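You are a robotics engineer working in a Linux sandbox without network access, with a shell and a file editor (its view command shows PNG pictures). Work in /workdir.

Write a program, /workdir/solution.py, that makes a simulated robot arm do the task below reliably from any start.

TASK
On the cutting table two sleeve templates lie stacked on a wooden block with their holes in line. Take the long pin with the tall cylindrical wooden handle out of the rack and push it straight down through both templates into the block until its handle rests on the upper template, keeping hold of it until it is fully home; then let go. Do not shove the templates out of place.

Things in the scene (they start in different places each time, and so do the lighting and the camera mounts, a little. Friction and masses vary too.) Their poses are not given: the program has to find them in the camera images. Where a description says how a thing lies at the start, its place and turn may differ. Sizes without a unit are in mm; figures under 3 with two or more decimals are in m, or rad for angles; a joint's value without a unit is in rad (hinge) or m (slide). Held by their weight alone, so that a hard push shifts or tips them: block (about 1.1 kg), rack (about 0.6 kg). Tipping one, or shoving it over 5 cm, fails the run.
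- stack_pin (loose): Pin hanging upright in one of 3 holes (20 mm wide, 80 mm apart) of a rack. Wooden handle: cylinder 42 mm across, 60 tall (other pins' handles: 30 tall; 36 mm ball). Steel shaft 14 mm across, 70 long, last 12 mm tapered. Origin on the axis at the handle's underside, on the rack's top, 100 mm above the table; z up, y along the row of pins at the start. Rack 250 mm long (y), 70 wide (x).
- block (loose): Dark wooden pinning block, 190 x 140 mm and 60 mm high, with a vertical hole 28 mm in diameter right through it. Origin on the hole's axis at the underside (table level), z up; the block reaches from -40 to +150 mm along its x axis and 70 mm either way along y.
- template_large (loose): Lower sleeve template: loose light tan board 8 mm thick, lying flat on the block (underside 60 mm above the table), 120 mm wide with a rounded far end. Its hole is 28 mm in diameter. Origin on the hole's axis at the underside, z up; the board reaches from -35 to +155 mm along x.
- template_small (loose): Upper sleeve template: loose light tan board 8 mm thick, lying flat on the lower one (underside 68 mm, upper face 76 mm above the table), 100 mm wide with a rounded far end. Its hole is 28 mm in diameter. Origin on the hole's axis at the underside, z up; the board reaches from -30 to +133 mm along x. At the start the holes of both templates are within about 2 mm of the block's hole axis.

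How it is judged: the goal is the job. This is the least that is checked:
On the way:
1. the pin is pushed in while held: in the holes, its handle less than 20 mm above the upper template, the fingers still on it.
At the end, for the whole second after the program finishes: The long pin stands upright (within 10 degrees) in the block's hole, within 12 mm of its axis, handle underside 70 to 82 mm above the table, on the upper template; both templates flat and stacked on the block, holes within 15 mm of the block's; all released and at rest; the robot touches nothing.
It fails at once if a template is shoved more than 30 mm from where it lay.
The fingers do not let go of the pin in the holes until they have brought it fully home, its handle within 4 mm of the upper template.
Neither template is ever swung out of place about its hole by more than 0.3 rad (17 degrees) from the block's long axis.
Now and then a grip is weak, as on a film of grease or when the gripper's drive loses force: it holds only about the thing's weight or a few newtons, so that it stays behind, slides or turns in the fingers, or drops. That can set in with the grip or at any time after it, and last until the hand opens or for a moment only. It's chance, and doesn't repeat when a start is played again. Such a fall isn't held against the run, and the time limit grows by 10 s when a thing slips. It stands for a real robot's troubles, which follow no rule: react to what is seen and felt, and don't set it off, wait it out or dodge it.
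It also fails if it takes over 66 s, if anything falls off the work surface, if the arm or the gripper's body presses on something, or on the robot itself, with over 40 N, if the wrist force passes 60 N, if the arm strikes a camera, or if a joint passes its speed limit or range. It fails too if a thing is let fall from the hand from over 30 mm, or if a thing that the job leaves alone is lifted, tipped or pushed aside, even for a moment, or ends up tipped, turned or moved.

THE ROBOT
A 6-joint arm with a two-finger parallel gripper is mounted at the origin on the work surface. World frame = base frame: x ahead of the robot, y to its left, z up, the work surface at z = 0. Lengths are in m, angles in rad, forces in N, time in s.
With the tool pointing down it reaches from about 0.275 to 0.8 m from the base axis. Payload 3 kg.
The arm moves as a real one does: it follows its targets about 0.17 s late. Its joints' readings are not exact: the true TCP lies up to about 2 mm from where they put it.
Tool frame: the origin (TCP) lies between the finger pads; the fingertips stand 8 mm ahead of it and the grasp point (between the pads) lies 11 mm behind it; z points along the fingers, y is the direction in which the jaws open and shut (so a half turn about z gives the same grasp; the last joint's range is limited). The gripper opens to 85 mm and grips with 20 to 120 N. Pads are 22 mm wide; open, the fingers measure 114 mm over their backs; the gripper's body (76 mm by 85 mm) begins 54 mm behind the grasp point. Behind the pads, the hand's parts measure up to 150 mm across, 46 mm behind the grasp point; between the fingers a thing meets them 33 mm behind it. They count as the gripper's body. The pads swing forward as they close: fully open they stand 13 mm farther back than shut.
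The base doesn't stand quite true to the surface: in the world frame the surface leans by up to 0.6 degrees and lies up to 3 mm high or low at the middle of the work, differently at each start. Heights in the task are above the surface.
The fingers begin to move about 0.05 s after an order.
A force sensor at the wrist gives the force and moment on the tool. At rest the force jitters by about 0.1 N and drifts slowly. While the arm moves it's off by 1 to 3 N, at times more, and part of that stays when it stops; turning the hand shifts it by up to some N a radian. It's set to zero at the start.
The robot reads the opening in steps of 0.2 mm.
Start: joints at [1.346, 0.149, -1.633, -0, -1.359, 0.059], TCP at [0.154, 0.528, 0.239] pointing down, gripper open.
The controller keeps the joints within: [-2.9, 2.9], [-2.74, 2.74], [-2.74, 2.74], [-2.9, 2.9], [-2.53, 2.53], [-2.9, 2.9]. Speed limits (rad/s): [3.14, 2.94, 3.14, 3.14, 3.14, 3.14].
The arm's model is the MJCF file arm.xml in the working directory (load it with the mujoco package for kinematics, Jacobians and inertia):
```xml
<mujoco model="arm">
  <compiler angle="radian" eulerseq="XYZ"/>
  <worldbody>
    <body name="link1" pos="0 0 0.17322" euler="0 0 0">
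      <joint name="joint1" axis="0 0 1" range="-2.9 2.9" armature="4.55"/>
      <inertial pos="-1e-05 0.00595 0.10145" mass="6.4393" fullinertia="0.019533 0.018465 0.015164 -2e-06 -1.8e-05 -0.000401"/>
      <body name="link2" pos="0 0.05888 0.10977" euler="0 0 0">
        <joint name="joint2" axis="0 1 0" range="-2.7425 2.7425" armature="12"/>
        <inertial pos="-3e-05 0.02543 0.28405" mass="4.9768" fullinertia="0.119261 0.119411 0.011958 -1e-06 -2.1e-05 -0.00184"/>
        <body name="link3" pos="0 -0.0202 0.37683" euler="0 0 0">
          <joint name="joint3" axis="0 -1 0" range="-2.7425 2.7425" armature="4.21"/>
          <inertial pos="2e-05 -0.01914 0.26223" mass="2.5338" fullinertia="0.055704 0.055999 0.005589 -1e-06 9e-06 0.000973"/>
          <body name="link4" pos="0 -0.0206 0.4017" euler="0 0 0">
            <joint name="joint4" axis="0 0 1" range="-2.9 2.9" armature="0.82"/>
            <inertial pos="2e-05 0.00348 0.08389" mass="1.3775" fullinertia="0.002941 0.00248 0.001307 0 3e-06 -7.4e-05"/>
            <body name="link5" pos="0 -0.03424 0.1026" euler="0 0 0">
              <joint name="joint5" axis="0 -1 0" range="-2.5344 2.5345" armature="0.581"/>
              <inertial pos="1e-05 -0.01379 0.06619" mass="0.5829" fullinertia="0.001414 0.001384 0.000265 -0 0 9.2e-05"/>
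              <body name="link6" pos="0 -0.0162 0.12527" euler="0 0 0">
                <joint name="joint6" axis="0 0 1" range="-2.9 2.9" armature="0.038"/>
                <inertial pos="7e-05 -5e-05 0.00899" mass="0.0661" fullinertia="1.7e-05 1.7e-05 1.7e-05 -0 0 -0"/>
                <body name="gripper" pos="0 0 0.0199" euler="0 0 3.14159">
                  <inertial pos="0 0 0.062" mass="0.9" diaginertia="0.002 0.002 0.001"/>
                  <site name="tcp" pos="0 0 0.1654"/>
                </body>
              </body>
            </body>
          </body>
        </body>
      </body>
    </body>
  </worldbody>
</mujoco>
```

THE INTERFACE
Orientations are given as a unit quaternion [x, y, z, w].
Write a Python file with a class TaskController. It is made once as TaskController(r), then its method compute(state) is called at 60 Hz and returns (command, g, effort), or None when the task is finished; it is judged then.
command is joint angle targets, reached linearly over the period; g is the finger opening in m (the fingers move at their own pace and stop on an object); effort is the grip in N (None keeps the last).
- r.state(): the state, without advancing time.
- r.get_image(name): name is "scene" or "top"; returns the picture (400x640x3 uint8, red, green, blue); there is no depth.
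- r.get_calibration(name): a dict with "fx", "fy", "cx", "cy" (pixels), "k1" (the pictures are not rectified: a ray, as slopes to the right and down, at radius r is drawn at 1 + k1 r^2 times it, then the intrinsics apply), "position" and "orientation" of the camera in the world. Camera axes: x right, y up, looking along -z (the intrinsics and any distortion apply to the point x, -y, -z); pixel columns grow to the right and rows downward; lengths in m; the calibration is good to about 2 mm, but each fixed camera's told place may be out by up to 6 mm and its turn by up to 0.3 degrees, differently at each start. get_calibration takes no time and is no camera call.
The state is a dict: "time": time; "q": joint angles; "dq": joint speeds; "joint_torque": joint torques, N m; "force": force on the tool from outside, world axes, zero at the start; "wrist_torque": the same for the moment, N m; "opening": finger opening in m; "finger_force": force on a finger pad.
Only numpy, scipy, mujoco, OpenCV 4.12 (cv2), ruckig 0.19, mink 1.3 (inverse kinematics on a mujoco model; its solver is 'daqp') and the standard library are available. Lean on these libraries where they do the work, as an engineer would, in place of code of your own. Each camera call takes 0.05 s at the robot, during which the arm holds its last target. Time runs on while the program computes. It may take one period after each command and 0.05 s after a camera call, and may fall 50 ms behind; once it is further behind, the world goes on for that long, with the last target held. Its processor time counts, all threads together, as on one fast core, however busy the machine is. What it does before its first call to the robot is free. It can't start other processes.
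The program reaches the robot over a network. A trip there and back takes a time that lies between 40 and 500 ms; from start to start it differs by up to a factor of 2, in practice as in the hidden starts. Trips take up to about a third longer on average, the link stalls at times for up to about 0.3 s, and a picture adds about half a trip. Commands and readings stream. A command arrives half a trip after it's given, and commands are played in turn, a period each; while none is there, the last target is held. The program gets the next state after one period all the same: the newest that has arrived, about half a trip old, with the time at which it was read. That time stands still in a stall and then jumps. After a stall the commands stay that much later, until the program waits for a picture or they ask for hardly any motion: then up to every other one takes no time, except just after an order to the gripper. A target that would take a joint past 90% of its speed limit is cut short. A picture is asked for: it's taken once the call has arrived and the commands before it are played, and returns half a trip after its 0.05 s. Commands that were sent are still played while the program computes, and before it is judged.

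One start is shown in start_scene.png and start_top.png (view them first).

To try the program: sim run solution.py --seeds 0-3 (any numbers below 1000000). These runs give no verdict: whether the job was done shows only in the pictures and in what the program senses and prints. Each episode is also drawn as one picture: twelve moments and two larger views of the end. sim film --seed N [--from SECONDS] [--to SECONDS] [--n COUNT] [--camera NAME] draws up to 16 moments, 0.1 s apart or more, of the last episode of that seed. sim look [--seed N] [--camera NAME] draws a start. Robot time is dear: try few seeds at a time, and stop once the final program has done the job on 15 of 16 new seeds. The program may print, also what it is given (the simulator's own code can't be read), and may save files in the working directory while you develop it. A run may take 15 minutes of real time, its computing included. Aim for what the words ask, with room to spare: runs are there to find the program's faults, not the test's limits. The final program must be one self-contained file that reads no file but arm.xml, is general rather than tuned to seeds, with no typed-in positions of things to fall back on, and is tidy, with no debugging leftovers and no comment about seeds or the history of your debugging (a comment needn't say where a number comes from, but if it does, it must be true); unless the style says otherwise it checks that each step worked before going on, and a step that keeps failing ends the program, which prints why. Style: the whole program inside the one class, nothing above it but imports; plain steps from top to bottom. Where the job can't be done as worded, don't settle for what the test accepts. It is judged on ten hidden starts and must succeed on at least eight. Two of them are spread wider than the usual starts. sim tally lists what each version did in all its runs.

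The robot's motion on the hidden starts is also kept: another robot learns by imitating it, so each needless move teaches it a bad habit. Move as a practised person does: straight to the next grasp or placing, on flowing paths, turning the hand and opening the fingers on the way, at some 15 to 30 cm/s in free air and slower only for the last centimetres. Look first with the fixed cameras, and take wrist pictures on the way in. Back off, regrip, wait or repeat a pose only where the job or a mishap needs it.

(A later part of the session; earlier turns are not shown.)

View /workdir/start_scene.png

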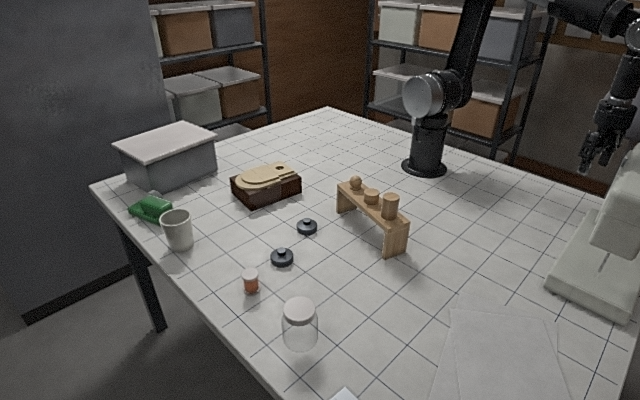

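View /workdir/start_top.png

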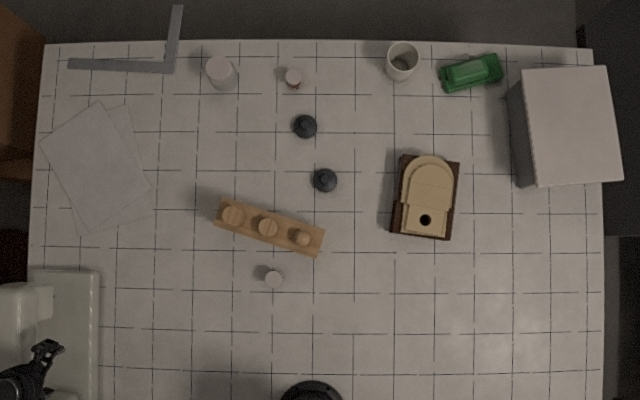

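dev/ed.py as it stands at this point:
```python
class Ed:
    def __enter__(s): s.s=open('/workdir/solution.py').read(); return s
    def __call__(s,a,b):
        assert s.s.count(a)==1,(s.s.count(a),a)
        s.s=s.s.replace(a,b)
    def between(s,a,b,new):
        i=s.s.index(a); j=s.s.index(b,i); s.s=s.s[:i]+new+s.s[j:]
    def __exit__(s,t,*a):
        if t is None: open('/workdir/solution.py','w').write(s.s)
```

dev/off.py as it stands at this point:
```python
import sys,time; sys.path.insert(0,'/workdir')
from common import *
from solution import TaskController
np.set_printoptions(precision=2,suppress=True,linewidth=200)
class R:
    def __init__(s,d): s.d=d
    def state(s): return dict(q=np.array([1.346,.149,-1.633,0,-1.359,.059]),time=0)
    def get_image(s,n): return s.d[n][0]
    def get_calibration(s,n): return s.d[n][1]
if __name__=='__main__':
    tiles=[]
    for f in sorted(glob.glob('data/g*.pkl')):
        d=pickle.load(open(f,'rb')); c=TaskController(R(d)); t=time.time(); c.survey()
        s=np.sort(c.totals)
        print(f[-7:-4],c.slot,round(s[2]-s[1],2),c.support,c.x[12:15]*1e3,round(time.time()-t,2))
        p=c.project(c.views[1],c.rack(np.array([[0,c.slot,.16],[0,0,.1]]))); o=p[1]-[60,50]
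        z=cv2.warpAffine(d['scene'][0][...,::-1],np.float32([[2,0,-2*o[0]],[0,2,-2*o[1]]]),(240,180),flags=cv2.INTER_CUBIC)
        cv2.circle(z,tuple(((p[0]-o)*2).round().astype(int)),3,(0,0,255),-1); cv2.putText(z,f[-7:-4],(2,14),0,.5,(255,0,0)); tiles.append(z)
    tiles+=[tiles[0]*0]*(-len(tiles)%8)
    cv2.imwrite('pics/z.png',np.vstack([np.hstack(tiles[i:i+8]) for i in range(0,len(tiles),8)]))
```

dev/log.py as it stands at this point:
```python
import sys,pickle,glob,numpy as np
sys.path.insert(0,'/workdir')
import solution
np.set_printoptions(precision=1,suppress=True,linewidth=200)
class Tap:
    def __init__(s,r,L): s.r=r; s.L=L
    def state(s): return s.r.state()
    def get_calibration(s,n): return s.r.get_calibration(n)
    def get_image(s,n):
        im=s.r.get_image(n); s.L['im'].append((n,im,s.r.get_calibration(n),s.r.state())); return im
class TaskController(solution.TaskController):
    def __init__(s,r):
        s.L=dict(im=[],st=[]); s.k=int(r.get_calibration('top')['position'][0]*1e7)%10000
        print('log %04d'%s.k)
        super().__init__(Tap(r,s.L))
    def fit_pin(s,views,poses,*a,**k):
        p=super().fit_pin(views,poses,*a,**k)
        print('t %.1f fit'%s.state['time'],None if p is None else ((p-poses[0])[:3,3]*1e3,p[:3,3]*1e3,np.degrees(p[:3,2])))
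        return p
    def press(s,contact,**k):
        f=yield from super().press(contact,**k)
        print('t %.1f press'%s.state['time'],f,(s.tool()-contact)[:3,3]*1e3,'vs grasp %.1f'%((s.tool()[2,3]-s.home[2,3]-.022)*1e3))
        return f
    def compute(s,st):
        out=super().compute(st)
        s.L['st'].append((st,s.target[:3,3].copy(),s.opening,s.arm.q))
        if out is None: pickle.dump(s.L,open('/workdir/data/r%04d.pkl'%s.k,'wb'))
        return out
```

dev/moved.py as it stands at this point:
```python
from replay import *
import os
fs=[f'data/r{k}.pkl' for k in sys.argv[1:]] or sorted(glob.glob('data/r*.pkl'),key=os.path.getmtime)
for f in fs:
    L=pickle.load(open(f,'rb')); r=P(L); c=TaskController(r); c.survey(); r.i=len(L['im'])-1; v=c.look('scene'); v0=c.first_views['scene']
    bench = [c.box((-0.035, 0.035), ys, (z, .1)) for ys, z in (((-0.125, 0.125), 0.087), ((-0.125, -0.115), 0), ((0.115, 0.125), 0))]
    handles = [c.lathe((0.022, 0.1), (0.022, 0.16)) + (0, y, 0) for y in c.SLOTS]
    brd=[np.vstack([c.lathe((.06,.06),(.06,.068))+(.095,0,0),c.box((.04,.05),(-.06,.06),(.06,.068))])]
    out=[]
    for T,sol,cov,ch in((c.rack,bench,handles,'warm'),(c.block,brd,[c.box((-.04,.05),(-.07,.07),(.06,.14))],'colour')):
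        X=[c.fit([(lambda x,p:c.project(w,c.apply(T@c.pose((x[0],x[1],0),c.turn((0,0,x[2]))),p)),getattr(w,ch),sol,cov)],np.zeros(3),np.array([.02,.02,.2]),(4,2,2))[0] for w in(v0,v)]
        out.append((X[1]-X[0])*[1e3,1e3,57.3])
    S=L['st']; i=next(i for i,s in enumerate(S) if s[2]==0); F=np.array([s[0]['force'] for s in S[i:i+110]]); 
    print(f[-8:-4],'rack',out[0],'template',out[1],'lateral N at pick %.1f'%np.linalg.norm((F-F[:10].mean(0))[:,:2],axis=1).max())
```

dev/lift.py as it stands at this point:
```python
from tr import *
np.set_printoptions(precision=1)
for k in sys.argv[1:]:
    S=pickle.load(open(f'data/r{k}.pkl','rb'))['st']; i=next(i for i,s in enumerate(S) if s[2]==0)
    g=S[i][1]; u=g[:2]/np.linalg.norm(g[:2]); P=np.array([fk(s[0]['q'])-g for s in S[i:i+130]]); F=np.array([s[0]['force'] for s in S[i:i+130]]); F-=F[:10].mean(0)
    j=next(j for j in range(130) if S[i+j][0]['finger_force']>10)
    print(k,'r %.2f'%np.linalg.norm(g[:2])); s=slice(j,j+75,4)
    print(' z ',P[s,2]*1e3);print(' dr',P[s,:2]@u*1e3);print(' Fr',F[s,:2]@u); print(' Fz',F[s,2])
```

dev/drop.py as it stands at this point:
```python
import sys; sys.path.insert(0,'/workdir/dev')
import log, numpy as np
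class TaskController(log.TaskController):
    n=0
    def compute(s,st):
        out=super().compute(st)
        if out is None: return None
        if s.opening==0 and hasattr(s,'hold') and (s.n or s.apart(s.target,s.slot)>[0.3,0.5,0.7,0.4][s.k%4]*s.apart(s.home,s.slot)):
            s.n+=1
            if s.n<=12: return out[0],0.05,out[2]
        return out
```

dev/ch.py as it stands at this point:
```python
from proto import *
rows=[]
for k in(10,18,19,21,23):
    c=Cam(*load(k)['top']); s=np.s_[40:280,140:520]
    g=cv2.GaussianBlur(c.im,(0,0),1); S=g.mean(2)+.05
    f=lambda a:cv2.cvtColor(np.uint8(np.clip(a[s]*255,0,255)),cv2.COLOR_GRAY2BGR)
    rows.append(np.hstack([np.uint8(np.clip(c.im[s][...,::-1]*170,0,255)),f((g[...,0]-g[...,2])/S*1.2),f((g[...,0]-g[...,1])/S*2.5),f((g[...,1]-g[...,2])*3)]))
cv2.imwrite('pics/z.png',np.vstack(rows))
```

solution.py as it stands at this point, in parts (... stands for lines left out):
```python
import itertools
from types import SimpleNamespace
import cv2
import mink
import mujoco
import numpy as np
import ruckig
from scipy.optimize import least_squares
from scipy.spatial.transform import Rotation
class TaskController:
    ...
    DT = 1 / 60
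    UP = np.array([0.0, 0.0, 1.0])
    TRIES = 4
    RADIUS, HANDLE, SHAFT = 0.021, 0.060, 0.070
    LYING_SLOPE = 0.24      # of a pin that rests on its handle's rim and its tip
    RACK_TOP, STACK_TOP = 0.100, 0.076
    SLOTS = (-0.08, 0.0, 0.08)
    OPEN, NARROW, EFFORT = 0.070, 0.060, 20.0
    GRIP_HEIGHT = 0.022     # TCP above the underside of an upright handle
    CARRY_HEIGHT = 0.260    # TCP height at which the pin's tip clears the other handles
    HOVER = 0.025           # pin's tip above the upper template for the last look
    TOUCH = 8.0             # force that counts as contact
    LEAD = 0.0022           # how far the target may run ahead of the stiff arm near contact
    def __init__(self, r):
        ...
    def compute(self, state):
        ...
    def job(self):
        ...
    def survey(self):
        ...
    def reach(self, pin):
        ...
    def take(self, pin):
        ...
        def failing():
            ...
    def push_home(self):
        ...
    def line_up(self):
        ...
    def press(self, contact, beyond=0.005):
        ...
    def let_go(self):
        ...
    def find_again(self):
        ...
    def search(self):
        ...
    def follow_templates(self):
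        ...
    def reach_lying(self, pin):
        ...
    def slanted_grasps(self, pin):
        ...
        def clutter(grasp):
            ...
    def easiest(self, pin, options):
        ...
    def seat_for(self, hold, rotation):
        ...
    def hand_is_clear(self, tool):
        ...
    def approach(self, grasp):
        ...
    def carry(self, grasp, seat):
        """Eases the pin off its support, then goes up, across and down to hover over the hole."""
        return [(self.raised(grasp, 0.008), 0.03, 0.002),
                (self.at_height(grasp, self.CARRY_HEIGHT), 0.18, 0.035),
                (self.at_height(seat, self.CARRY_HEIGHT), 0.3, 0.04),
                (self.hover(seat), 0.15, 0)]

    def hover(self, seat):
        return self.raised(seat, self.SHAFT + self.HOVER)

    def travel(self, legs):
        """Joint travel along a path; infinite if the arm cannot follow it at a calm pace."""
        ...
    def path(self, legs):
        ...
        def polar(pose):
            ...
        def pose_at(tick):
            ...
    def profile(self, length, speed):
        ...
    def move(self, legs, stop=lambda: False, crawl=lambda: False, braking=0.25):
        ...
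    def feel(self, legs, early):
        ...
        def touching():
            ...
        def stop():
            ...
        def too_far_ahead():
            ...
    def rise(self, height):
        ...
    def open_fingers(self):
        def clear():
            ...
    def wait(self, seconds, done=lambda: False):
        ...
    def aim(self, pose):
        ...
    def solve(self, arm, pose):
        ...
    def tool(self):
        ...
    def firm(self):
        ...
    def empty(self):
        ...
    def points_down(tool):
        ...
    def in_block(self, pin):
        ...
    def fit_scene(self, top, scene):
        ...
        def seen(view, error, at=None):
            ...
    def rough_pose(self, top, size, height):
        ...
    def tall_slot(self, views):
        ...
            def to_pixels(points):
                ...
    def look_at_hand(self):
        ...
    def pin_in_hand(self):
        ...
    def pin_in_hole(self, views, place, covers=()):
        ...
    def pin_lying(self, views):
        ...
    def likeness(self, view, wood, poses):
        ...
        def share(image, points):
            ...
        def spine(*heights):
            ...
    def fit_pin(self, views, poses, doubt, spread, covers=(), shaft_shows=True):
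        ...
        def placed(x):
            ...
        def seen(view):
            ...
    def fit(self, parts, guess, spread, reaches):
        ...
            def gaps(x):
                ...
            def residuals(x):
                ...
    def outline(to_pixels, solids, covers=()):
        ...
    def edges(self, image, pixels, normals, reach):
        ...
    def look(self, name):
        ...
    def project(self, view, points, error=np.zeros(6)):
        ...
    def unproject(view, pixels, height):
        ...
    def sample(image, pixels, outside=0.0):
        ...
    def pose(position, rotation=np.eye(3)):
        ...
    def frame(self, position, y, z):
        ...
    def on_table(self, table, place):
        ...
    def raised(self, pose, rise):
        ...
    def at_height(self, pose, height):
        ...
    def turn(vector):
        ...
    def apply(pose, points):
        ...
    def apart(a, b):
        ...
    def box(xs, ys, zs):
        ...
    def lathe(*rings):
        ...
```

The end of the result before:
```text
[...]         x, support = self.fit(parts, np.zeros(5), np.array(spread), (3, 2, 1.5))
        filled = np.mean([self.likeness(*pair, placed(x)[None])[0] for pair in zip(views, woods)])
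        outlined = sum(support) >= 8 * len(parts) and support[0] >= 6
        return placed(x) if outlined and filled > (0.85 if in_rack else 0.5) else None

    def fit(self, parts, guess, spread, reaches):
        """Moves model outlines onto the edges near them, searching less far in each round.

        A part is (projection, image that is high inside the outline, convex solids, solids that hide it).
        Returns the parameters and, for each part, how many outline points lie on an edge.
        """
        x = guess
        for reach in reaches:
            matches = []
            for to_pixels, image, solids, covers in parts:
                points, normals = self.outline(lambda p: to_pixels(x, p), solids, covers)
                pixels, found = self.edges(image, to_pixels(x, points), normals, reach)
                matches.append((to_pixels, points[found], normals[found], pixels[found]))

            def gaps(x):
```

```bash
cd /workdir; python - <<'E'
import sys; sys.path.insert(0,'dev')
from ed import Ed
with Ed() as e:
    e('''        return None if pin is None else self.raised(pin, -0.003)    # against felt contact, the fit reads about 3 mm high''','''        # Compared with felt contact, this fit reads about 3 mm high.
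        return None if pin is None else self.raised(pin, -0.003)''')
    e("A part is (projection, image that is high inside the outline, convex solids, solids that hide it).","A part is (projection, image, convex solids, solids that hide them).")
E
cat > dev/wide.py <<'E'
from off import *
exp=[-1,-1,1,0,0,1,0,-1,1,-1,-1,1,0,-1,0,-1,-1,0,-1,1,1,-1,-1,0]; ok=0
for k in range(24):
    c=TaskController(R(load(k))); c.survey(); ok+=round((np.linalg.inv(c.rack)@c.slot)[1,3]/.08)==exp[k]
print('slots',ok)
rng=np.random.default_rng(0); bad=0; mx=0;q6=0;n=0
for i in range(250):
    c=TaskController(R(load(0))); s=rng.choice([-1,1])
    c.rack=c.on_table(np.zeros(3),(rng.uniform(.33,.7),s*rng.uniform(.1,.4),rng.uniform(-.9,.9)))
    c.slot=c.rack@c.pose((0,rng.choice(c.SLOTS),.1)); c.home=c.pose((rng.uniform(.33,.72),-s*rng.uniform(.08,.38),.076))
    r=[np.hypot(*p[:2,3]) for p in(c.slot,c.home)]
    if max(r)>.8 or min(r)<.28: continue
    n+=1
    try:
        Q=[c.arm.q for _ in c.reach(c.slot)]; Q+=[c.arm.q for _ in c.move(c.carry(c.target,c.seat))]
        mx=max(mx,abs(np.diff(Q,axis=0)).max()*60); q6=max(q6,abs(np.array(Q)[:,5]).max())
    except RuntimeError as e: bad+=1; print(c.slot[:2,3],c.home[:2,3],r)
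print(n,bad,mx,q6)
E
python dev/wide.py
```

```text
slots 24
247 0 1.2119940613027858 2.7103408912290003
```

```bash
cd /workdir; sim run solution.py --seeds 100-107; sim run solution.py --seeds 108-115
```

```text
seed 100: ran (16.12 s, 0.23 s of it while the program computed)
  peaks (forces smoothed over 0.04 s; joint_speed as a share of its limit): {'wrist_N': 20.8, 'joint_speed': 0.16}
  printed:
    The pin is home, seen 1.4 mm from the hole's axis.
seed 101: ran (13.12 s, 0.23 s of it while the program computed)
  peaks (forces smoothed over 0.04 s; joint_speed as a share of its limit): {'wrist_N': 23.99, 'joint_speed': 0.2}
  printed:
    The pin is home, seen 0.3 mm from the hole's axis.
seed 102: ran (16.42 s, 0.24 s of it while the program computed)
  peaks (forces smoothed over 0.04 s; joint_speed as a share of its limit): {'wrist_N': 17.34, 'joint_speed': 0.15}
  printed:
    The pin is home, seen 1.1 mm from the hole's axis.
seed 103: ran (14.93 s, 0.29 s of it while the program computed)
  peaks (forces smoothed over 0.04 s; joint_speed as a share of its limit): {'wrist_N': 18.67, 'joint_speed': 0.24}
  printed:
    The pin is home, seen 0.7 mm from the hole's axis.
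seed 104: ran (16.22 s, 0.21 s of it while the program computed)
  peaks (forces smoothed over 0.04 s; joint_speed as a share of its limit): {'wrist_N': 16.88, 'joint_speed': 0.18}
  printed:
    The pin is home, seen 1.6 mm from the hole's axis.
seed 105: ran (19.54 s, 0.25 s of it while the program computed)
  peaks (forces smoothed over 0.04 s; joint_speed as a share of its limit): {'wrist_N': 15.66, 'joint_speed': 0.16}
  printed:
    The grip is weak: gripping again.
    The pin is home, seen 0.5 mm from the hole's axis.
seed 106: ran (13.74 s, 0.21 s of it while the program computed)
  peaks (forces smoothed over 0.04 s; joint_speed as a share of its limit): {'wrist_N': 12.54, 'joint_speed': 0.16}
  printed:
    The pin is home, seen 1.4 mm from the hole's axis.
seed 107: ran (16.27 s, 0.23 s of it while the program computed)
  peaks (forces smoothed over 0.04 s; joint_speed as a share of its limit): {'wrist_N': 20.98, 'joint_speed': 0.17}
  printed:
    The pin is home, seen 1.3 mm from the hole's axis.
seed 100 drawn, picture: /workdir/pics/film_68_100.png
seed 101 drawn, picture: /workdir/pics/film_68_101.png
seed 102 drawn, picture: /workdir/pics/film_68_102.png
seed 103 drawn, picture: /workdir/pics/film_68_103.png
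seed 104 drawn, picture: /workdir/pics/film_68_104.png
seed 105 drawn, picture: /workdir/pics/film_68_105.png
seed 106 drawn, picture: /workdir/pics/film_68_106.png
seed 107 drawn, picture: /workdir/pics/film_68_107.png
8 run
seed 108: ran (15.06 s, 0.21 s of it while the program computed)
  peaks (forces smoothed over 0.04 s; joint_speed as a share of its limit): {'wrist_N': 15.92, 'joint_speed': 0.17}
  printed:
    The pin is home, seen 0.7 mm from the hole's axis.
seed 109: ran (14.43 s, 0.27 s of it while the program computed)
  peaks (forces smoothed over 0.04 s; joint_speed as a share of its limit): {'wrist_N': 20.78, 'joint_speed': 0.37}
  printed:
    The pin is home, seen 1.0 mm from the hole's axis.
seed 110: ran (14.02 s, 0.26 s of it while the program computed)
  peaks (forces smoothed over 0.04 s; joint_speed as a share of its limit): {'wrist_N': 16.82, 'joint_speed': 0.2}
  printed:
    The pin is home, seen 1.1 mm from the hole's axis.
seed 111: ran (17.51 s, 0.24 s of it while the program computed)
  peaks (forces smoothed over 0.04 s; joint_speed as a share of its limit): {'wrist_N': 20.33, 'joint_speed': 0.15}
  printed:
    The pin is home, seen 0.7 mm from the hole's axis.
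seed 112: ran (15.11 s, 0.24 s of it while the program computed)
  peaks (forces smoothed over 0.04 s; joint_speed as a share of its limit): {'wrist_N': 19.41, 'joint_speed': 0.18}
  printed:
    The pin is home, seen 0.5 mm from the hole's axis.
seed 113: ran (18.24 s, 0.26 s of it while the program computed)
  peaks (forces smoothed over 0.04 s; joint_speed as a share of its limit): {'wrist_N': 23.59, 'joint_speed': 0.2}
  printed:
    The grip is weak: gripping again.
    The pin is home, seen 1.7 mm from the hole's axis.
seed 114: ran (13.94 s, 0.22 s of it while the program computed)
  peaks (forces smoothed over 0.04 s; joint_speed as a share of its limit): {'wrist_N': 16.19, 'joint_speed': 0.16}
  printed:
    The pin is home, seen 0.3 mm from the hole's axis.
seed 115: ran (15.48 s, 0.22 s of it while the program computed)
  peaks (forces smoothed over 0.04 s; joint_speed as a share of its limit): {'wrist_N': 22.3, 'joint_speed': 0.19}
  printed:
    The pin is home, seen 0.6 mm from the hole's axis.
seed 108 drawn, picture: /workdir/pics/film_76_108.png
seed 109 drawn, picture: /workdir/pics/film_76_109.png
seed 110 drawn, picture: /workdir/pics/film_76_110.png
seed 111 drawn, picture: /workdir/pics/film_76_111.png
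seed 112 drawn, picture: /workdir/pics/film_76_112.png
seed 113 drawn, picture: /workdir/pics/film_76_113.png
seed 114 drawn, picture: /workdir/pics/film_76_114.png
seed 115 drawn, picture: /workdir/pics/film_76_115.png
8 run
```

```bash
cd /workdir; python - <<'E'
import cv2,numpy as np,glob
T=[]
for k in range(100,116):
    im=cv2.imread(glob.glob(f'pics/film_*_{k}.png')[0])[675:]
    t=cv2.resize(im[130:370,740:1080],None,fx=1.45,fy=1.45,interpolation=cv2.INTER_CUBIC); cv2.putText(t,str(k),(4,18),0,.6,(0,255,255),2); T.append(t)
cv2.imwrite('pics/z.png',np.vstack([np.hstack(T[i:i+4]) for i in range(0,16,4)]))
E
sim tally | tail -25; rm -rf __pycache__; grep -nE "dbg|seed|open\(" solution.py; wc -l solution.py
```

View /workdir/pics/z.png

View /workdir/pics/film_76_113.png

```text
version 1, dev/grab.py: 24 runs, on seeds 0-23; peak wrist force 0 N, highest fall 0 mm, largest shift of a thing to be left alone 0 mm
version 2, dev/log.py: 3 runs, on seeds 0-2; peak wrist force 63 N, highest fall 0 mm, largest shift of a thing to be left alone 40 mm
version 3, dev/log.py: 3 runs, on seeds 0-2; peak wrist force 52 N, highest fall 0 mm, largest shift of a thing to be left alone 5 mm
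version 4, dev/log.py: 8 runs, on seeds 3-10; peak wrist force 23 N, highest fall 0 mm, largest shift of a thing to be left alone 7 mm
version 5, dev/drop.py: 3 runs, on seeds 11-13; peak wrist force 60 N, highest fall 117 mm, largest shift of a thing to be left alone 33 mm
version 6, dev/log.py: 4 runs, on seeds 14-17; peak wrist force 38 N, highest fall 0 mm, largest shift of a thing to be left alone 5 mm
version 7, dev/drop.py: 9 runs, on seeds 12-13,18-21; peak wrist force 61 N, highest fall 142 mm, largest shift of a thing to be left alone 29 mm
version 8, dev/slip.py: 2 runs, on seeds 22-23; peak wrist force 17 N, highest fall 15 mm, largest shift of a thing to be left alone 6 mm
version 9, dev/holedrop.py: 4 runs, on seeds 24-25; peak wrist force 61 N, highest fall 75 mm, largest shift of a thing to be left alone 6 mm
version 10, solution.py as it stands: 16 runs, on seeds 100-115; peak wrist force 24 N, highest fall 0 mm, largest shift of a thing to be left alone 6 mm
807 solution.py
```

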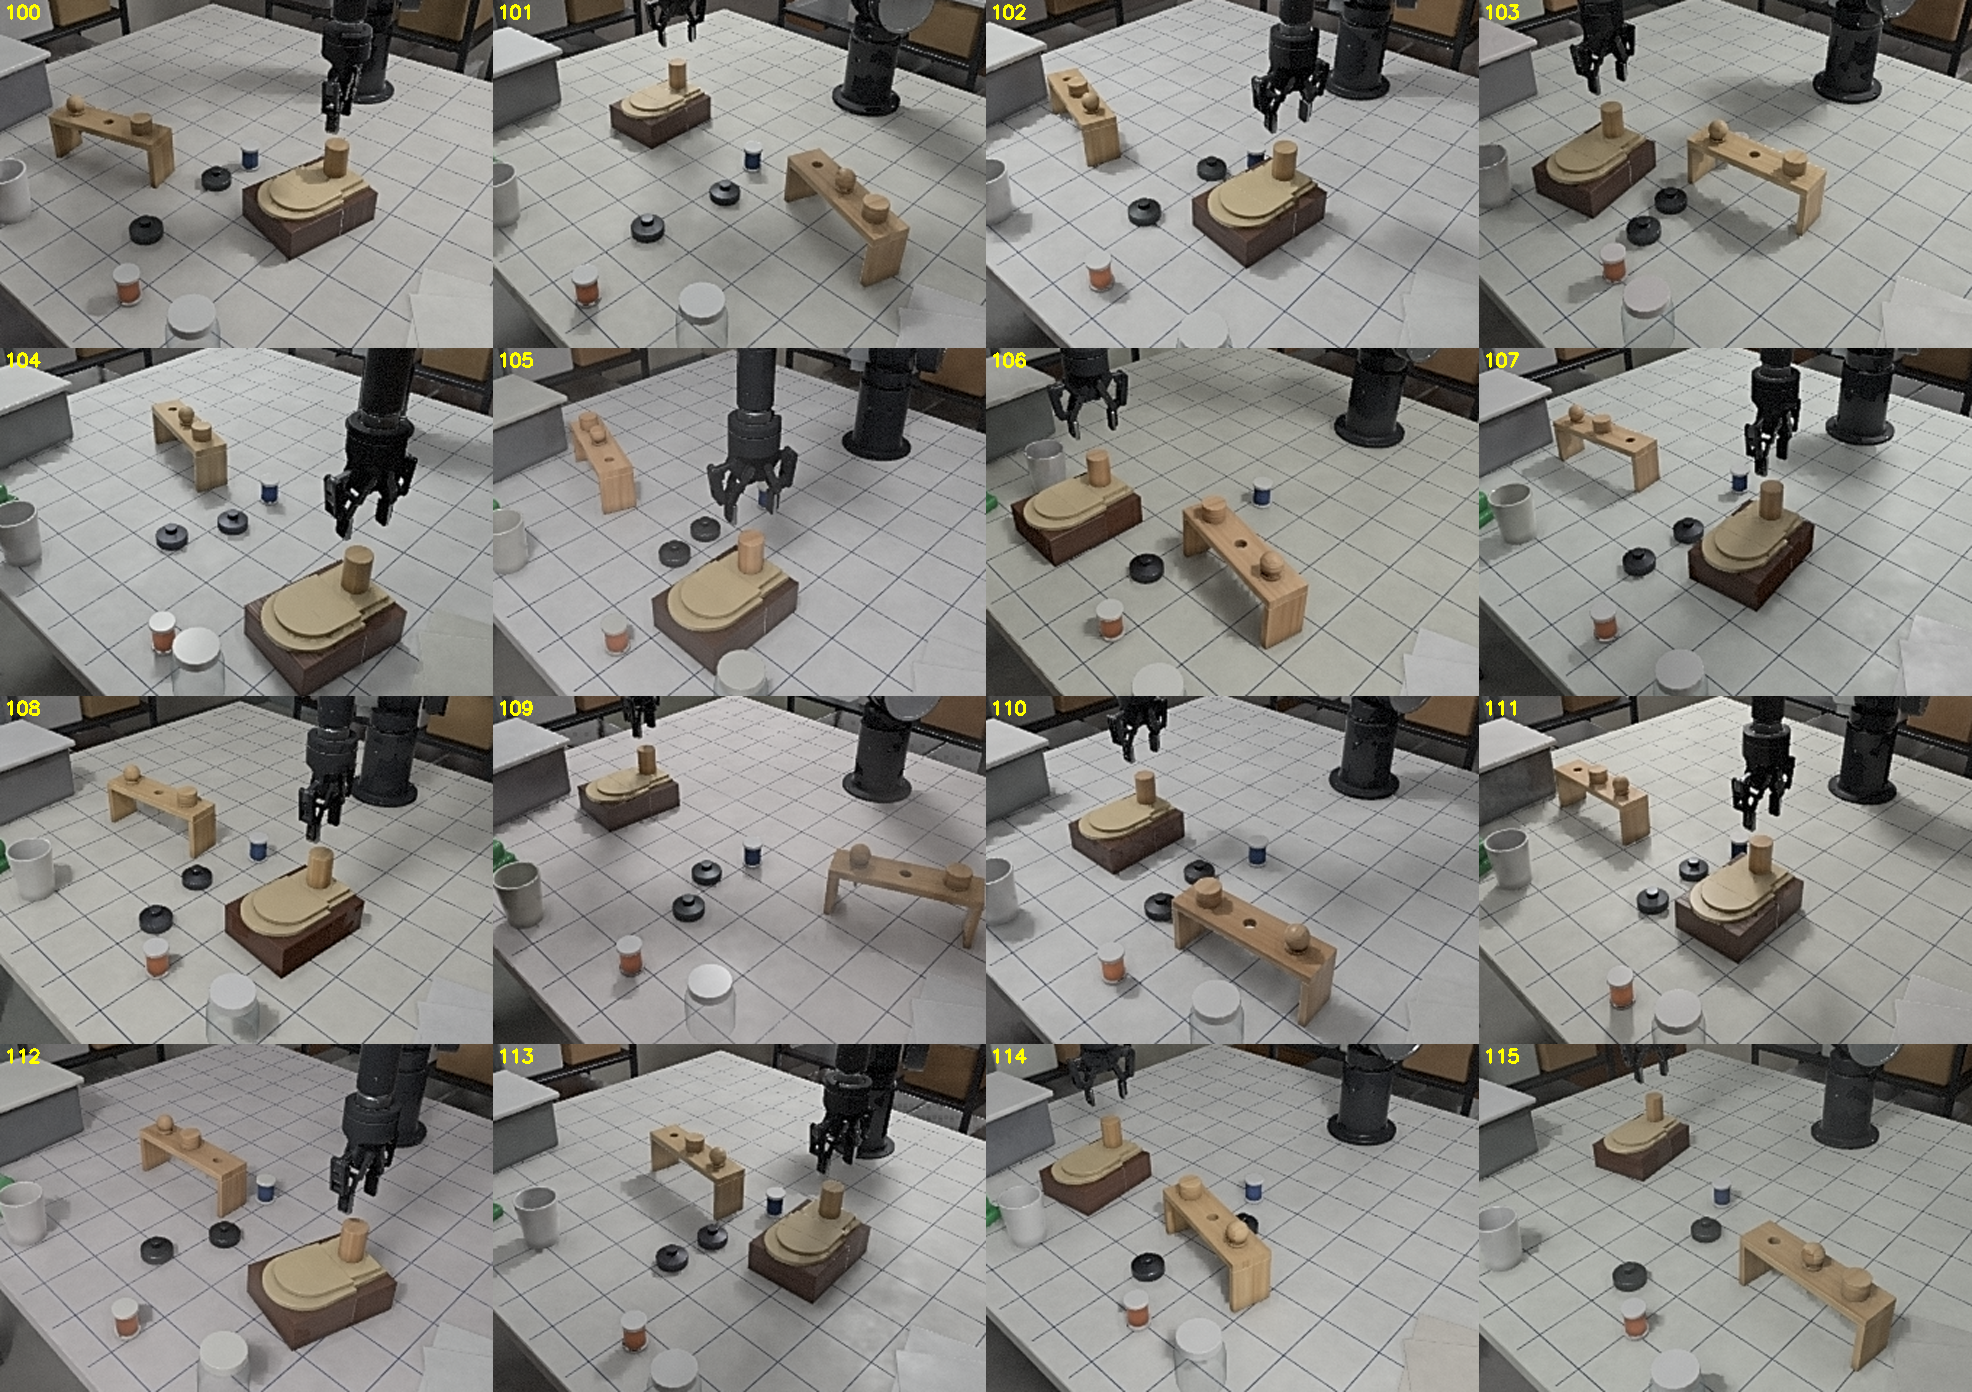

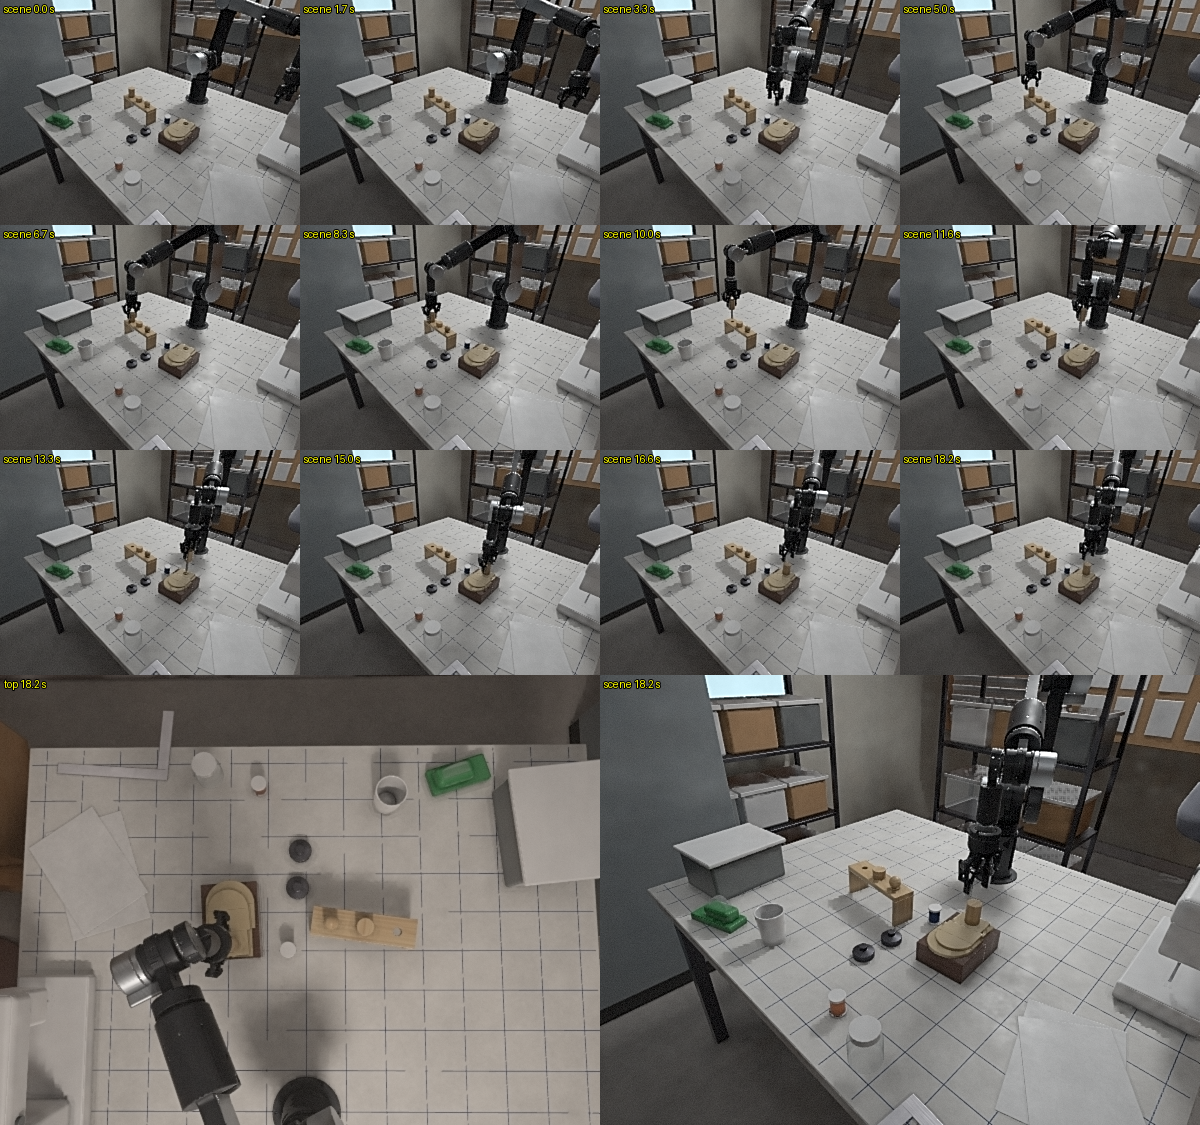

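```bash
cd /workdir; cp solution.py dev/v10.py; python - <<'E'
import sys; sys.path.insert(0,'dev')
from ed import Ed
with Ed() as e:
    e.between('''        """Eases the pin off its support''',"                (self.at_height(seat, self.CARRY",'''        """Eases the pin off its support, then goes up, across and down to hover over the hole.

        Shoulder and elbow stick for a moment as they reverse, which would swing the hand inward and
        drag the rack. The target therefore leans outward about the wrist for the first few centimetres.
        """
        wrist, outward = self.apply(grasp, -0.31 * self.UP), grasp[:3, 3] / np.hypot(*grasp[:2, 3])
        lean = self.pose(wrist, self.turn(0.013 * np.cross(outward, self.UP))) @ self.pose(-wrist)
        return [(self.raised(lean @ grasp, 0.008), 0.03, 0.002),
                (self.raised(grasp, 0.06), 0.18, 0.026),
                (self.at_height(grasp, self.CARRY_HEIGHT), 0.18, 0.035),
''')
E
python - <<'E'
import sys; sys.path.insert(0,'dev')
from off import *
c=TaskController(R(load(0))); c.survey(); list(c.reach(c.slot))
z=np.array([c.target[2,3] for _ in c.move(c.carry(c.target,c.seat))]); print((np.diff(z)[:90:3]*6e4).round())
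E
sim run dev/log.py --seeds 26-28 | grep -E "seed|peaks|pin|grip"; python dev/moved.py | tail -3; python dev/lift.py $(ls -t data/r*.pkl | head -3 | sed 's/[^0-9]//g'); sim tally | tail -1
```

```text
[  2.  15.  26.  27.  27.  27.  25.  22.  36.  73. 113. 142. 156. 157. 156. 155. 155. 158. 167. 177. 180. 180. 178. 164. 134.  94.  54.  21.   4.   0.]
seed 26: ran (16.86 s, 0.23 s of it while the program computed)
  peaks (forces smoothed over 0.04 s; joint_speed as a share of its limit): {'wrist_N': 18.5, 'joint_speed': 0.15}
    The pin is home, seen 0.4 mm from the hole's axis.
seed 27: ran (14.93 s, 0.23 s of it while the program computed)
  peaks (forces smoothed over 0.04 s; joint_speed as a share of its limit): {'wrist_N': 20.87, 'joint_speed': 0.17}
    The pin is home, seen 1.0 mm from the hole's axis.
seed 28: ran (14.74 s, 0.24 s of it while the program computed)
  peaks (forces smoothed over 0.04 s; joint_speed as a share of its limit): {'wrist_N': 15.86, 'joint_speed': 0.21}
    The pin is home, seen 2.3 mm from the hole's axis.
seed 26 drawn, picture: /workdir/pics/film_79_26.png
seed 27 drawn, picture: /workdir/pics/film_79_27.png
seed 28 drawn, picture: /workdir/pics/film_79_28.png
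3122 rack [ 0.09  0.26 -0.07] template [-0.13  1.32 -0.78] lateral N at pick 1.7
6691 rack [0.61 0.33 0.08] template [ 0.05 -0.48  0.42] lateral N at pick 3.7
3990 rack [0.01 0.51 0.12] template [1.66 0.12 0.04] lateral N at pick 2.6
3990 r 0.71
 z  [ 0.8  0.7  0.7  0.7  0.7  0.7  0.7  0.7  0.7  0.7  0.7  0.7  1.3  7.  15.9 29.7 42.2 54.  63.7]
 dr [ 0.4  0.4  0.4  0.4  0.4  0.4  0.4  0.4  0.4  0.4  0.4  0.4  0.4 -0.5 -0.4  0.3  0.7  0.7  0.5]
 Fr [ 1.4  1.   0.8  0.9  0.9  0.9  0.9  0.9  0.8  0.9  0.9  0.8  0.7  0.8 -0.5  0.5  0.1 -0.5  0.3]
 Fz [ 1.1  5.7  5.7  5.7  5.8  5.8  5.8  5.9  5.8  5.8  5.9  5.8 -2.1 -3.1 -2.5 -2.3 -1.3 -1.4 -1.7]
6691 r 0.44
 z  [ 1.1  1.1  1.1  1.1  1.1  1.1  1.1  1.1  1.1  1.1  1.1  1.1  1.6  3.8  8.2 19.9 30.7 38.6 48.8]
 dr [ 0.5  0.6  0.6  0.6  0.6  0.6  0.6  0.6  0.6  0.6  0.6  0.6  0.7 -0.  -0.5  0.1  0.7  0.7  0.2]
 Fr [-3.5 -1.1 -1.1 -1.1 -1.1 -1.1 -1.1 -1.1 -1.  -1.2 -1.1 -1.   0.5 -0.4  0.6  0.1  0.1  0.1 -0.3]
 Fz [11.1  9.2  9.2  9.2  9.2  9.2  9.2  9.4  9.2  9.2  9.3  7.9 -1.8 -3.  -3.3 -1.9 -2.1 -1.8 -2.1]
3122 r 0.68
 z  [ 0.8  0.8  0.8  0.8  0.8  0.8  0.7  0.8  0.8  0.8  0.8  0.8  0.8  0.8  1.8  8.4 17.9 29.1 45.1]
 dr [ 0.3  0.4  0.4  0.4  0.4  0.4  0.4  0.4  0.4  0.4  0.4  0.4  0.4  0.4  0.4 -0.7 -0.7  0.2  0.8]
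 Fr [-1.6  0.8  0.8  0.7 -0.1 -1.5 -1.5 -1.5 -1.5 -1.5 -1.5 -1.4 -1.5 -1.2  0.5  0.6 -0.3  0.1  0.2]
 Fz [10.6  7.7  7.8  7.7  8.1  8.6  8.6  8.5  8.7  8.7  8.7  8.6  8.6  6.2 -2.  -2.1 -1.9 -1.4 -1. ]
The program as it stands hasn't run.
```

```bash
cd /workdir; (sim run solution.py --seeds 200-207; sim run solution.py --seeds 208-215) | grep -vE "drawn|printed"; sim run dev/drop.py --seeds 11,29 | grep -vE " fit |printed"; sim tally | tail -4; python - <<'E'
import cv2,numpy as np,glob,os
T=[]
for k in [*range(200,216),11,29]:
    im=cv2.imread(max(glob.glob(f'pics/film_*_{k}.png'),key=os.path.getmtime))[675:]
    t=cv2.resize(im[130:370,740:1080],None,fx=1.15,fy=1.15,interpolation=cv2.INTER_CUBIC); cv2.putText(t,str(k),(4,18),0,.6,(0,255,255),2); T.append(t)
T+=[T[0]*0]*2
cv2.imwrite('pics/z.png',np.vstack([np.hstack(T[i:i+5]) for i in range(0,20,5)]))
E
rm -rf __pycache__; awk 'length>120' solution.py
```

View /workdir/pics/z.png

```text
seed 200: ran (15.62 s, 0.23 s of it while the program computed)
  peaks (forces smoothed over 0.04 s; joint_speed as a share of its limit): {'wrist_N': 15.94, 'joint_speed': 0.18}
    The pin is home, seen 1.1 mm from the hole's axis.
seed 201: ran (16.06 s, 0.3 s of it while the program computed)
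  peaks (forces smoothed over 0.04 s; joint_speed as a share of its limit): {'wrist_N': 17.15, 'joint_speed': 0.15}
    The pin is home, seen 1.0 mm from the hole's axis.
seed 202: ran (15.53 s, 0.29 s of it while the program computed)
  peaks (forces smoothed over 0.04 s; joint_speed as a share of its limit): {'wrist_N': 16.7, 'joint_speed': 0.18}
    The pin is home, seen 0.5 mm from the hole's axis.
seed 203: ran (13.88 s, 0.24 s of it while the program computed)
  peaks (forces smoothed over 0.04 s; joint_speed as a share of its limit): {'wrist_N': 18.38, 'joint_speed': 0.18}
    The pin is home, seen 1.2 mm from the hole's axis.
seed 204: ran (16.28 s, 0.29 s of it while the program computed)
  peaks (forces smoothed over 0.04 s; joint_speed as a share of its limit): {'wrist_N': 15.34, 'joint_speed': 0.16}
    The pin is home, seen 1.0 mm from the hole's axis.
seed 205: ran (17.17 s, 0.25 s of it while the program computed)
  peaks (forces smoothed over 0.04 s; joint_speed as a share of its limit): {'wrist_N': 19.28, 'joint_speed': 0.17}
    The pin is home, seen 0.6 mm from the hole's axis.
seed 206: ran (14.71 s, 0.25 s of it while the program computed)
  peaks (forces smoothed over 0.04 s; joint_speed as a share of its limit): {'wrist_N': 15.08, 'joint_speed': 0.15}
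    The pin is home, seen 1.9 mm from the hole's axis.
seed 207: ran (22.7 s, 0.17 s of it while the program computed)
  peaks (forces smoothed over 0.04 s; joint_speed as a share of its limit): {'wrist_N': 13.88, 'joint_speed': 0.16}
    The pin is not in the fingers: looking for it.
    The pin is home, seen 1.5 mm from the hole's axis.
8 run
seed 208: ran (16.23 s, 0.23 s of it while the program computed)
  peaks (forces smoothed over 0.04 s; joint_speed as a share of its limit): {'wrist_N': 17.1, 'joint_speed': 0.17}
    The pin is home, seen 1.4 mm from the hole's axis.
seed 209: ran (14.37 s, 0.25 s of it while the program computed)
  peaks (forces smoothed over 0.04 s; joint_speed as a share of its limit): {'wrist_N': 19.35, 'joint_speed': 0.25}
    The pin is home, seen 1.0 mm from the hole's axis.
seed 210: ran (13.87 s, 0.25 s of it while the program computed)
  peaks (forces smoothed over 0.04 s; joint_speed as a share of its limit): {'wrist_N': 20.45, 'joint_speed': 0.29}
    The pin is home, seen 0.7 mm from the hole's axis.
seed 211: ran (14.62 s, 0.29 s of it while the program computed)
  peaks (forces smoothed over 0.04 s; joint_speed as a share of its limit): {'wrist_N': 16.65, 'joint_speed': 0.19}
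    The pin is home, seen 1.5 mm from the hole's axis.
seed 212: ran (14.1 s, 0.26 s of it while the program computed)
  peaks (forces smoothed over 0.04 s; joint_speed as a share of its limit): {'wrist_N': 18.11, 'joint_speed': 0.22}
    The pin is home, seen 1.1 mm from the hole's axis.
seed 213: ran (14.16 s, 0.24 s of it while the program computed)
  peaks (forces smoothed over 0.04 s; joint_speed as a share of its limit): {'wrist_N': 15.91, 'joint_speed': 0.18}
    The pin is home, seen 0.9 mm from the hole's axis.
seed 214: ran (14.96 s, 0.23 s of it while the program computed)
  peaks (forces smoothed over 0.04 s; joint_speed as a share of its limit): {'wrist_N': 19.63, 'joint_speed': 0.2}
    The pin is home, seen 1.2 mm from the hole's axis.
seed 215: ran (16.67 s, 0.29 s of it while the program computed)
  peaks (forces smoothed over 0.04 s; joint_speed as a share of its limit): {'wrist_N': 17.33, 'joint_speed': 0.17}
    The pin is home, seen 0.8 mm from the hole's axis.
8 run
seed 11: ran (14.96 s, 0.46 s of it while the program computed)
  peaks (forces smoothed over 0.04 s; joint_speed as a share of its limit): {'wrist_N': 9.81, 'joint_speed': 0.31}
    log 9104
    The pin is not in the fingers: looking for it.
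    Giving up: the hand cannot get at the pin where it lies.
seed 29: ran (49.12 s, 0.94 s of it while the program computed)
  peaks (forces smoothed over 0.04 s; joint_speed as a share of its limit): {'wrist_N': 14.22, 'joint_speed': 0.46}
    log 2739
    The pin is not in the fingers: looking for it.
    t 38.4 press False [ -0.4   0.1 -20.2] vs grasp 51.7
    t 40.8 press True [ 0.2  0.1 -1.2] vs grasp 0.7
    Taking a look with both cameras.
    The pin is home, seen 2.9 mm from the hole's axis.
seed 11 drawn, picture: /workdir/pics/film_97_11.png
seed 29 drawn, picture: /workdir/pics/film_97_29.png
2 run
version 9, dev/holedrop.py: 4 runs, on seeds 24-25; peak wrist force 61 N, highest fall 75 mm, largest shift of a thing to be left alone 6 mm
version 10, solution.py: 16 runs, on seeds 100-115; peak wrist force 24 N, highest fall 0 mm, largest shift of a thing to be left alone 6 mm
version 11, dev/log.py: 3 runs, on seeds 26-28; peak wrist force 21 N, highest fall 0 mm, largest shift of a thing to be left alone 0 mm
version 12, solution.py as it stands: 16 runs, on seeds 200-215; peak wrist force 20 N, highest fall 0 mm, largest shift of a thing to be left alone 3 mm
```

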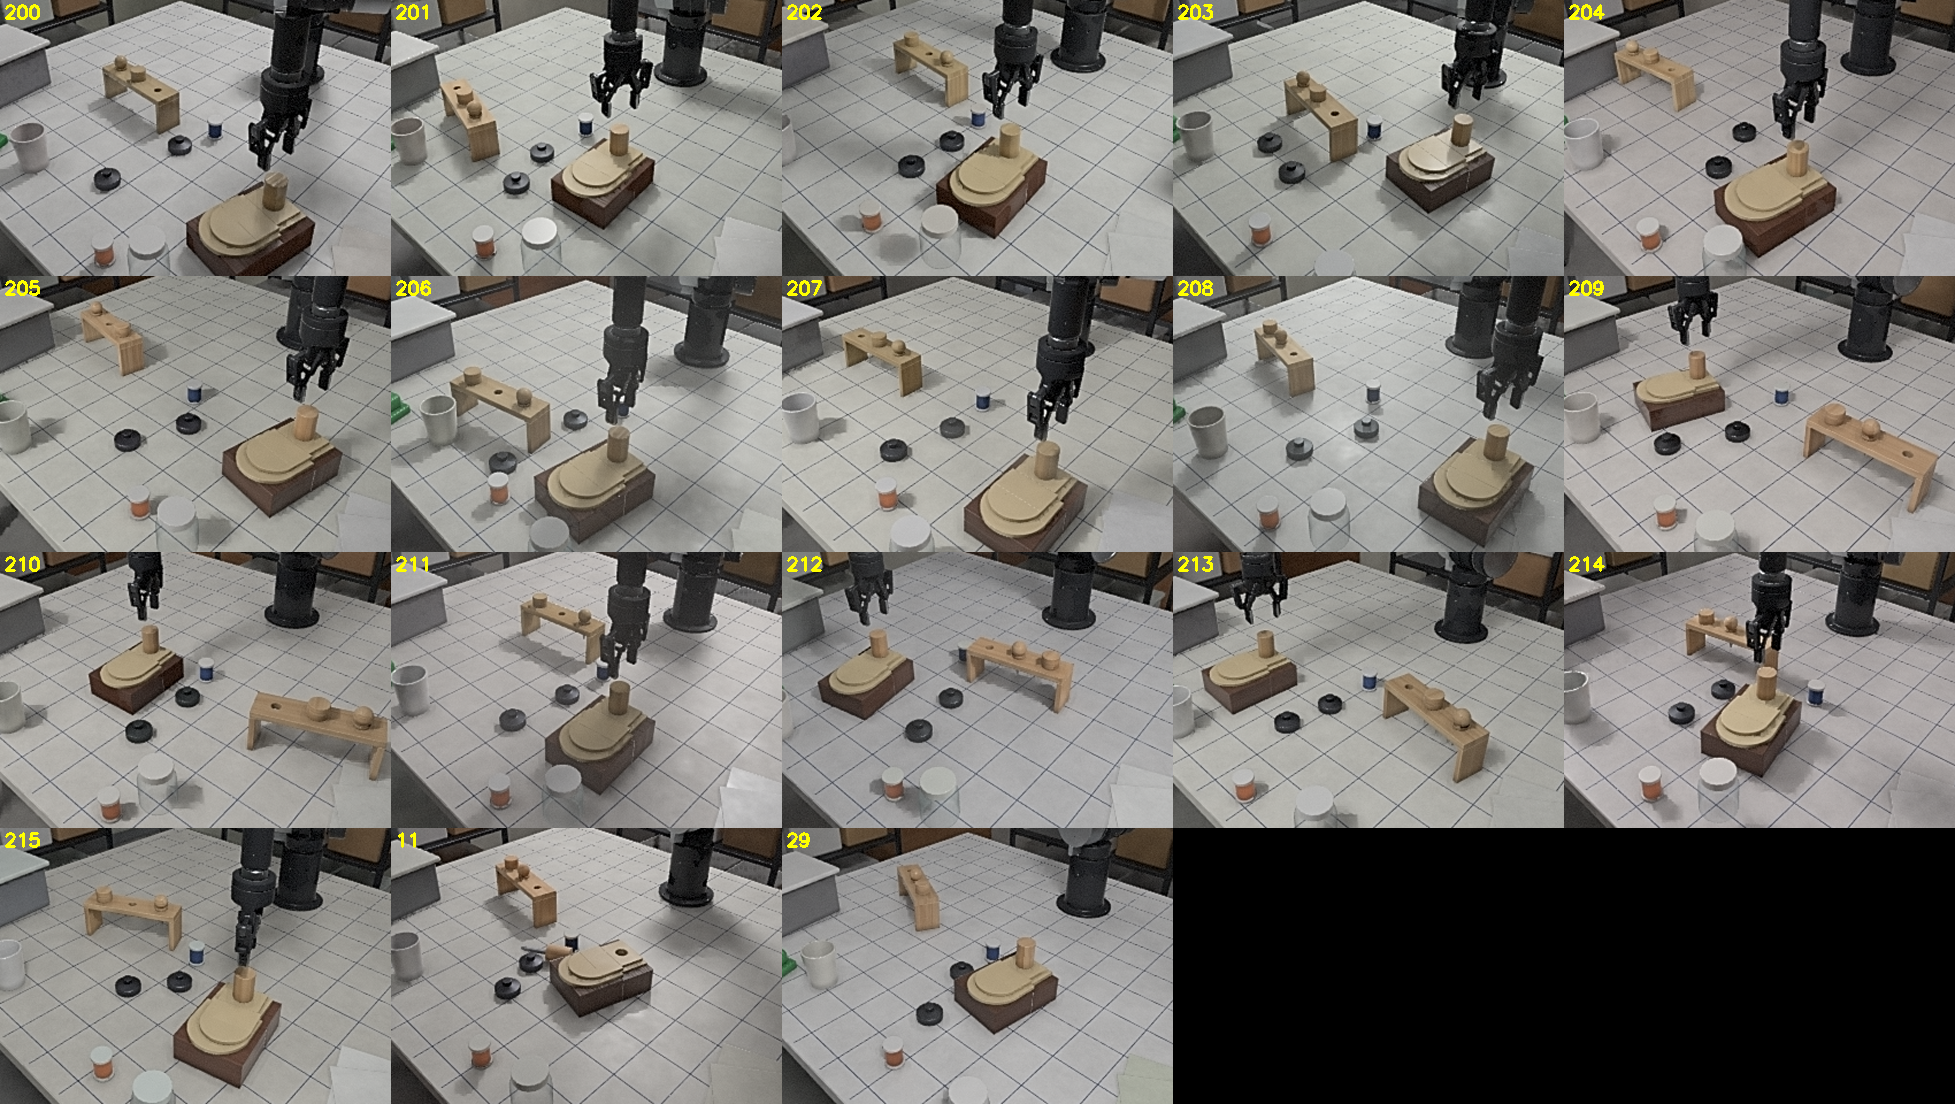

